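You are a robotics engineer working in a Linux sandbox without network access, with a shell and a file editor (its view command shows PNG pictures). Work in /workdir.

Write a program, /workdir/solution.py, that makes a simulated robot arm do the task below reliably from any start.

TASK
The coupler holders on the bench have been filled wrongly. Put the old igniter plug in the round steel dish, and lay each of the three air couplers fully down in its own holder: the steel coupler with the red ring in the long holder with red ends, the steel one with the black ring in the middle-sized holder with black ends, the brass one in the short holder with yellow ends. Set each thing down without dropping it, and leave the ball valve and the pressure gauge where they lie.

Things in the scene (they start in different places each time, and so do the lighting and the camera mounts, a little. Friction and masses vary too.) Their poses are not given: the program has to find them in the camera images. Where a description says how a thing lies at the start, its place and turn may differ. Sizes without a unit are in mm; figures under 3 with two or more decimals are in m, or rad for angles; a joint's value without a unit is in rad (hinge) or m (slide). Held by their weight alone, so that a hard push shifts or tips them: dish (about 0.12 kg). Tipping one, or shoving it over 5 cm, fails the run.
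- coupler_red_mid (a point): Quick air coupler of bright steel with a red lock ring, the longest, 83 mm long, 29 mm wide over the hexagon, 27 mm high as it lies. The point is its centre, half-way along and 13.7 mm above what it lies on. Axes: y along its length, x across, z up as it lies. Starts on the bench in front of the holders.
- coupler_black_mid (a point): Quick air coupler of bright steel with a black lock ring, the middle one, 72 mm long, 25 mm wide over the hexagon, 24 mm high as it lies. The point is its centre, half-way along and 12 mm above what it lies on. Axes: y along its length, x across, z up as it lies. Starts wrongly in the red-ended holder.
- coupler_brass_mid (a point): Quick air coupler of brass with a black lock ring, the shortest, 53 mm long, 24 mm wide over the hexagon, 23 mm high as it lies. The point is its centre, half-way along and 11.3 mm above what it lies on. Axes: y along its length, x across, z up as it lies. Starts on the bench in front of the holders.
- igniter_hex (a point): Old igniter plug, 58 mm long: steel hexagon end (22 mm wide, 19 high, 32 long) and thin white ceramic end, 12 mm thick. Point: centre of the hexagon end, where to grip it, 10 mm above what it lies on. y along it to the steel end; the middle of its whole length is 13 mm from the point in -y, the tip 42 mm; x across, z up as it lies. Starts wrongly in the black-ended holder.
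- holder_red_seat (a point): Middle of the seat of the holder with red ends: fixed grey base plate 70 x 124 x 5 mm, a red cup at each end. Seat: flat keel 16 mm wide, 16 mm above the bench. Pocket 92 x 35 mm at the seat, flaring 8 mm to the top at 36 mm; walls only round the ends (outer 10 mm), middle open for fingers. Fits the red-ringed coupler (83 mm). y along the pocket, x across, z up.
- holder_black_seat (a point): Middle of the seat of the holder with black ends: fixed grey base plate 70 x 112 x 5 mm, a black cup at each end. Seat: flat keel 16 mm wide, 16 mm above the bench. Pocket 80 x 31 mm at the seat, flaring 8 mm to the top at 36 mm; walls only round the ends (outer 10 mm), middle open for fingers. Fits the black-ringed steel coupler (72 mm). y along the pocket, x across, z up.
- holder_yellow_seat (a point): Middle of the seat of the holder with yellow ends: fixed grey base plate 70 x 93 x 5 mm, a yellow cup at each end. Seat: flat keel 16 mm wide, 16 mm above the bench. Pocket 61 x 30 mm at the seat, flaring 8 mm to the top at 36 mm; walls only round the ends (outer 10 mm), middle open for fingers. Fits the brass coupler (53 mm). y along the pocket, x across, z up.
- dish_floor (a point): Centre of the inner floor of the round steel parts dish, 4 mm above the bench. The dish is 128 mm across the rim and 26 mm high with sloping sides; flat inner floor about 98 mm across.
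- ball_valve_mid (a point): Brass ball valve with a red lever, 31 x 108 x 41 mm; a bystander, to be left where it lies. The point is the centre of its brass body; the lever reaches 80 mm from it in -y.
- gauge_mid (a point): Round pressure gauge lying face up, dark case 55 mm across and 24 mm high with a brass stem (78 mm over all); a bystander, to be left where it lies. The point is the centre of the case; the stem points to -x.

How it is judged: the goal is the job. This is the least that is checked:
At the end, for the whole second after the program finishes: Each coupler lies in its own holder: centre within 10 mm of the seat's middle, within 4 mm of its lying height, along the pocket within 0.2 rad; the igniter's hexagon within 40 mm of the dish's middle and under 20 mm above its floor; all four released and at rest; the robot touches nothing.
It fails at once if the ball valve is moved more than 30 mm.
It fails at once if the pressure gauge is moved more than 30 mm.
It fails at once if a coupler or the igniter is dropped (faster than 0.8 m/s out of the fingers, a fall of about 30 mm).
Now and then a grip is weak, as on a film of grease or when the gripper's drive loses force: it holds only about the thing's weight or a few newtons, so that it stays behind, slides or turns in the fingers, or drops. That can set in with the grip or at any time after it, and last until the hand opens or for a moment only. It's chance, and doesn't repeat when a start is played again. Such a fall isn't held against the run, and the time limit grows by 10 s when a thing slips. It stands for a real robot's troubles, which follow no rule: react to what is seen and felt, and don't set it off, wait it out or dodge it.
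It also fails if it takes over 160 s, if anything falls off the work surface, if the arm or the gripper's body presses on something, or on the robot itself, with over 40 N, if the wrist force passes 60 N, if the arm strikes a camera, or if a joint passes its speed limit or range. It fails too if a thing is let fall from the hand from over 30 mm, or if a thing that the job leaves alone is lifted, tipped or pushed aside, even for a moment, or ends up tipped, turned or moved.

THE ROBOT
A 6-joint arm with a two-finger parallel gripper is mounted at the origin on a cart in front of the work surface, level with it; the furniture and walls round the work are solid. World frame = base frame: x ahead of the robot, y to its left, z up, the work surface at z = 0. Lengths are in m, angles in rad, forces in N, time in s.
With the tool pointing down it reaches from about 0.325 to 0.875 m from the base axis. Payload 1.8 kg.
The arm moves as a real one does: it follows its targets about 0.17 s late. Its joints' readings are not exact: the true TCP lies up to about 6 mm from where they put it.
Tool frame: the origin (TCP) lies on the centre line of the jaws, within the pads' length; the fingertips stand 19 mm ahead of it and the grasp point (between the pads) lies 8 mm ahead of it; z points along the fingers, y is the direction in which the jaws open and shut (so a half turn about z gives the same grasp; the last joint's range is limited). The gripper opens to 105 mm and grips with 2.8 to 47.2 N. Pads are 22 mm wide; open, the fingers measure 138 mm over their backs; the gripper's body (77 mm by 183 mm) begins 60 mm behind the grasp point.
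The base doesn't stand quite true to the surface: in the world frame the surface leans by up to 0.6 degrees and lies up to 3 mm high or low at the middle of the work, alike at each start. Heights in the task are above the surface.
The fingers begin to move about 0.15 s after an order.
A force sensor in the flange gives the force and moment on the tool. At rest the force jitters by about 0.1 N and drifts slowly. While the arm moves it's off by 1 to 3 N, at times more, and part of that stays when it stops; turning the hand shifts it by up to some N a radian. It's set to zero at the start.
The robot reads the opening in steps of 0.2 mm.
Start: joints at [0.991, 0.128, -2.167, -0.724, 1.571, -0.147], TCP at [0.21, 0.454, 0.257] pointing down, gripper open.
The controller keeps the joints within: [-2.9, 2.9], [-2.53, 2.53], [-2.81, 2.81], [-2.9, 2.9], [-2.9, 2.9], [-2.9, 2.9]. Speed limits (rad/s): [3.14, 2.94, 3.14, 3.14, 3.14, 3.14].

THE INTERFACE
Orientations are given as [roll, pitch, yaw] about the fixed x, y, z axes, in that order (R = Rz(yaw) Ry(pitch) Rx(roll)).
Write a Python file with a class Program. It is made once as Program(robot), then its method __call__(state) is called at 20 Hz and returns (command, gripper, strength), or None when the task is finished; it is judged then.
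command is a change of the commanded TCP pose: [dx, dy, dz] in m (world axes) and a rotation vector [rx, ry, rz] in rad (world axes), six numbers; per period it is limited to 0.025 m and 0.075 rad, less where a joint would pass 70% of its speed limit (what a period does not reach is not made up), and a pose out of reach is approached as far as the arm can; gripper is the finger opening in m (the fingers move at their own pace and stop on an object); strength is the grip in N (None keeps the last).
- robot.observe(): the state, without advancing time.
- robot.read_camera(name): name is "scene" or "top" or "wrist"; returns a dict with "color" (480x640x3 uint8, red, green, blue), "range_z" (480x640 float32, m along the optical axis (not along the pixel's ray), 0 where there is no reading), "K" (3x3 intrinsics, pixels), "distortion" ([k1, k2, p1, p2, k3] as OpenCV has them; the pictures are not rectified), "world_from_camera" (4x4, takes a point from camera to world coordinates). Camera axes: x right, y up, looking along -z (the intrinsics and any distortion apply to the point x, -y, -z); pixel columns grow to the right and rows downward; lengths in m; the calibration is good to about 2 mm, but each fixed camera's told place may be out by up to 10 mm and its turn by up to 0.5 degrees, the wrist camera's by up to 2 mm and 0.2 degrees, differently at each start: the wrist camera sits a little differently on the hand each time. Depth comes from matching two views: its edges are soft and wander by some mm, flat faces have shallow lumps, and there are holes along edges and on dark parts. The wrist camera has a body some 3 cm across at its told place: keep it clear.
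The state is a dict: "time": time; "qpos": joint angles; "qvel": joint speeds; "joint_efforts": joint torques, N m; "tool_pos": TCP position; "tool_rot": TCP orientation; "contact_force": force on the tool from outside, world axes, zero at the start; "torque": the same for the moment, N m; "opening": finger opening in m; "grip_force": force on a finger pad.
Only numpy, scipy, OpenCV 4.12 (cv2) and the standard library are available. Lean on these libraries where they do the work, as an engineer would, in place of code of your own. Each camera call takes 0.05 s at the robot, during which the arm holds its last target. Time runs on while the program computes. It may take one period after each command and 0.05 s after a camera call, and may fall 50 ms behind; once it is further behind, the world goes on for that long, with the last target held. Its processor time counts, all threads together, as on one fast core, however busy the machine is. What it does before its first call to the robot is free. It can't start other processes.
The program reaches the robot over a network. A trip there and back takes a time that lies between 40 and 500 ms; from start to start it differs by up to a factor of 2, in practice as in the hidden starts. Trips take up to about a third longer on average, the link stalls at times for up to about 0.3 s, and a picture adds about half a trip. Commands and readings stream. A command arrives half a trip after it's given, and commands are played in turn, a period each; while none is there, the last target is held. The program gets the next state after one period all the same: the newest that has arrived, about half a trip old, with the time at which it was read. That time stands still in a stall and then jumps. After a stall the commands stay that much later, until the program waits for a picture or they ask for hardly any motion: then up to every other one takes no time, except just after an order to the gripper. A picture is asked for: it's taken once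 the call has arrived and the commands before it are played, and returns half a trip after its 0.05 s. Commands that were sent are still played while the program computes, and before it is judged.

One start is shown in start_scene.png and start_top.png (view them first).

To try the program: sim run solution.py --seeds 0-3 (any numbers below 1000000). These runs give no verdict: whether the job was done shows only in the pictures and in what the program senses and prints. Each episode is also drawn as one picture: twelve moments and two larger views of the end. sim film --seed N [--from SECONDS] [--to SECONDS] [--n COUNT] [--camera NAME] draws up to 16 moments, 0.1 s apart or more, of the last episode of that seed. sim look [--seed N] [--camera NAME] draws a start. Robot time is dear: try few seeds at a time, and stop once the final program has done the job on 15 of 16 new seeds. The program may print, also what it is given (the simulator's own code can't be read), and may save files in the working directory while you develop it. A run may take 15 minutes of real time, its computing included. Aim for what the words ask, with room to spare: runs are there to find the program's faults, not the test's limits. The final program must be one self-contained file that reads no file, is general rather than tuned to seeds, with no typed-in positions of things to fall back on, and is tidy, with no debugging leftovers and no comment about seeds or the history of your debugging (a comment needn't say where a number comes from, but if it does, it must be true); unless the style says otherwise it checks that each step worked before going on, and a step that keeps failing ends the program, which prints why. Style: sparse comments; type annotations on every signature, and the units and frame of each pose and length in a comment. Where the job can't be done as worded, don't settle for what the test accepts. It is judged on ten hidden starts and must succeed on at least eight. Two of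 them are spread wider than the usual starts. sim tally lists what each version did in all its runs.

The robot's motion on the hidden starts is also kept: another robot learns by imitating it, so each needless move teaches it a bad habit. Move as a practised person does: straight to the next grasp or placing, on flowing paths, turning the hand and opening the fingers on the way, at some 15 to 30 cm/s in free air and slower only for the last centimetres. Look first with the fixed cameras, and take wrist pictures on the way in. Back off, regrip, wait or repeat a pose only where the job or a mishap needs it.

View /workdir/start_scene.png

View /workdir/start_top.png

```bash
cd /workdir; ls -la; sim --help; sim run --help; sim film --help; sim look --help; nproc; python3 -V
```

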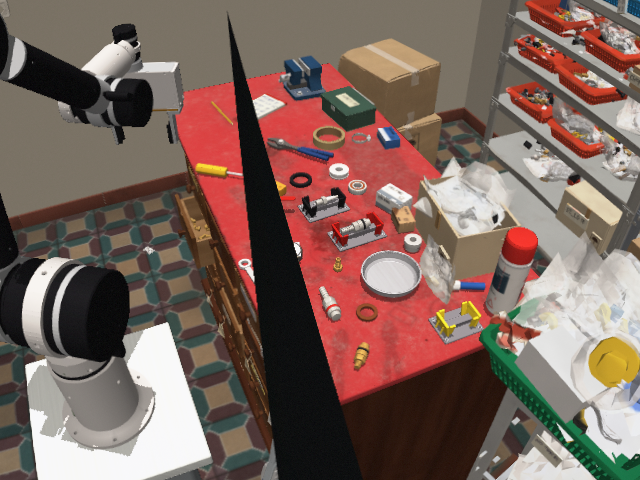

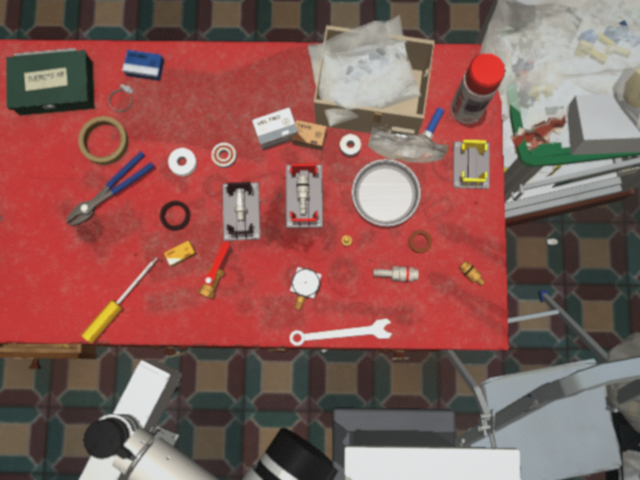

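```text
total 908
drwxr-xr-x  3 agent agent   4096 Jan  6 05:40 .
drwxr-xr-x 23 root  root    4096 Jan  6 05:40 ..
drwxr-xr-x  2 agent agent   4096 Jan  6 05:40 pics
-rw-r--r--  1 agent agent 484611 Jan  1  1970 start_scene.png
-rw-r--r--  1 agent agent 428599 Jan  1  1970 start_top.png
usage: sim [-h] {run,look,film,tally} ...

positional arguments:
  {run,look,film,tally}

options:
  -h, --help            show this help message and exit
usage: sim run [-h] [--seeds SEEDS] [--film] program

positional arguments:
  program

options:
  -h, --help     show this help message and exit
  --seeds SEEDS
  --film
usage: sim film [-h] [--seed SEED] [--from START] [--to STOP] [--n N]
                [--camera CAMERA]

options:
  -h, --help       show this help message and exit
  --seed SEED
  --from START
  --to STOP
  --n N
  --camera CAMERA
usage: sim look [-h] [--seed SEED] [--camera CAMERA]

options:
  -h, --help       show this help message and exit
  --seed SEED
  --camera CAMERA
4
Python 3.13.15
```

```bash
cd /workdir; mkdir -p data; cat > cap.py <<'E'
import numpy as np, pickle, time, os
class Program:
    def __init__(s, robot):
        s.r=robot
    def __call__(s, st):
        d={'state':st}
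        for n in ('top','scene','wrist'):
            d[n]=s.r.read_camera(n); print(n, s.r.observe()['time'])
        d['top2']=s.r.read_camera('top')
        np.set_printoptions(precision=4,suppress=True)
        name='/workdir/data/cap_%d.pkl'%(time.time()*1000)
        print(name, os.getcwd())
        print(st)
        for n in ('top','scene','wrist'): print(n,d[n]['K'],d[n]['distortion'],d[n]['world_from_camera'])
        pickle.dump(d,open(name,'wb'))
        return None
E
time sim run cap.py --seeds 0-1; sim look --seed 2 --camera top; ls pics data; python3 -c "import matplotlib"; pip list 2>/dev/null
```

```text
seed 0: ran (2.84 s)
  peaks (forces smoothed over 0.04 s; joint_speed as a share of its limit): {'wrist_N': 0.01, 'joint_speed': 0.0}
  printed:
    top 0.2667
    scene 0.6667
    wrist 1.0583
    /workdir/data/cap_1799215707275.pkl /workdir
    {'time': 0.0, 'qpos': array([ 0.9913,  0.1288, -2.1679, -0.7237,  1.5708, -0.1467]), 'qvel': array([ 0.0021, -0.0011, -0.0035, -0.0017, -0.0036,  0.    ]), 'joint_efforts': array([ -0.0347, -16.4625,  12.7508,  -3.3407,  -0.0166,   0.0197]), 'tool_pos': array([0.2094, 0.4535, 0.2566]), 'tool_rot': array([-3.1413,  0.0021,  1.138 ]), 'contact_force': array([0., 0., 0.]), 'torque': array([-0.0001, -0.001 ,  0.0006]), 'grip_force': 0.0, 'opening': 0.105324}
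    top [[731.6517   0.     325.6779]
     [  0.     731.6517 235.6456]
     [  0.       0.       1.    ]] [-0.0128  0.      0.      0.      0.    ] [[-0.0002  0.9885 -0.1511  0.329 ]
     [-1.     -0.0003 -0.0004  0.2101]
     [-0.0005  0.1511  0.9885  1.3509]
     [ 0.      0.      0.      1.    ]]
    scene [[577.9837   0.     322.4735]
     [  0.     577.9837 236.5734]
     [  0.       0.       1.    ]] [-0.1841  0.      0.      0.      0.    ] [[ 0.905   0.309  -0.2924  0.1329]
     [-0.4243  0.6048 -0.674  -0.6598]
     [-0.0315  0.734   0.6784  0.9015]
     [ 0.      0.      0.      1.    ]]
    wrist [[437.0777   0.     317.3666]
     [  0.     437.0777 239.6439]
     [  0.       0.       1.    ]] [-0.0336  0.      0.      0.      0.    ] [[ 0.9077  0.4048  0.1101  0.2451]
     [-0.4195  0.8762  0.2371  0.5154]
     [-0.0005 -0.2614  0.9652  0.3907]
     [ 0.      0.      0.      1.    ]]
seed 1: ran (3.32 s)
  peaks (forces smoothed over 0.04 s; joint_speed as a share of its limit): {'wrist_N': 0.01, 'joint_speed': 0.0}
  printed:
    top 0.3333
    scene 0.8583
    wrist 1.3583
    /workdir/data/cap_1799215707384.pkl /workdir
    {'time': 0.0, 'qpos': array([ 0.9913,  0.1288, -2.1679, -0.7238,  1.5708, -0.1467]), 'qvel': array([-0.0005,  0.0007, -0.003 , -0.0003,  0.0034,  0.0032]), 'joint_efforts': array([ -0.024 , -16.5273,  12.7752,  -3.3334,   0.038 ,   0.046 ]), 'tool_pos': array([0.2094, 0.4535, 0.2566]), 'tool_rot': array([-3.1413,  0.0021,  1.138 ]), 'contact_force': array([0., 0., 0.]), 'torque': array([0.0113, 0.0075, 0.0043]), 'grip_force': 0.0, 'opening': 0.105324}
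    top [[731.6517   0.     325.6779]
     [  0.     731.6517 235.6456]
     [  0.       0.       1.    ]] [-0.0128  0.      0.      0.      0.    ] [[-0.019   0.9917 -0.1271  0.3238]
     [-0.9998 -0.0189  0.0017  0.2009]
     [-0.0007  0.1271  0.9919  1.3432]
     [ 0.      0.      0.      1.    ]]
    scene [[577.9837   0.     322.4735]
     [  0.     577.9837 236.5734]
     [  0.       0.       1.    ]] [-0.1841  0.      0.      0.      0.    ] [[ 0.907   0.2888 -0.3064  0.1508]
     [-0.421   0.6112 -0.6702 -0.6403]
     [-0.0063  0.7369  0.676   0.9003]
     [ 0.      0.      0.      1.    ]]
    wrist [[437.0777   0.     317.3666]
     [  0.     437.0777 239.6439]
     [  0.       0.       1.    ]] [-0.0336  0.      0.      0.      0.    ] [[ 0.9077  0.4048  0.1101  0.2451]
     [-0.4195  0.8762  0.2371  0.5154]
     [-0.0005 -0.2614  0.9652  0.3907]
     [ 0.      0.      0.      1.    ]]
2 run
picture: /workdir/pics/look_1.png
data:
cap_1799215707275.pkl
cap_1799215707384.pkl

pics:
look_1.png

real	0m9.278s
user	0m0.012s
sys	0m0.015s
Traceback (most recent call last):
  File "<string>", line 1, in <module>
    import matplotlib
ModuleNotFoundError: No module named 'matplotlib'
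```

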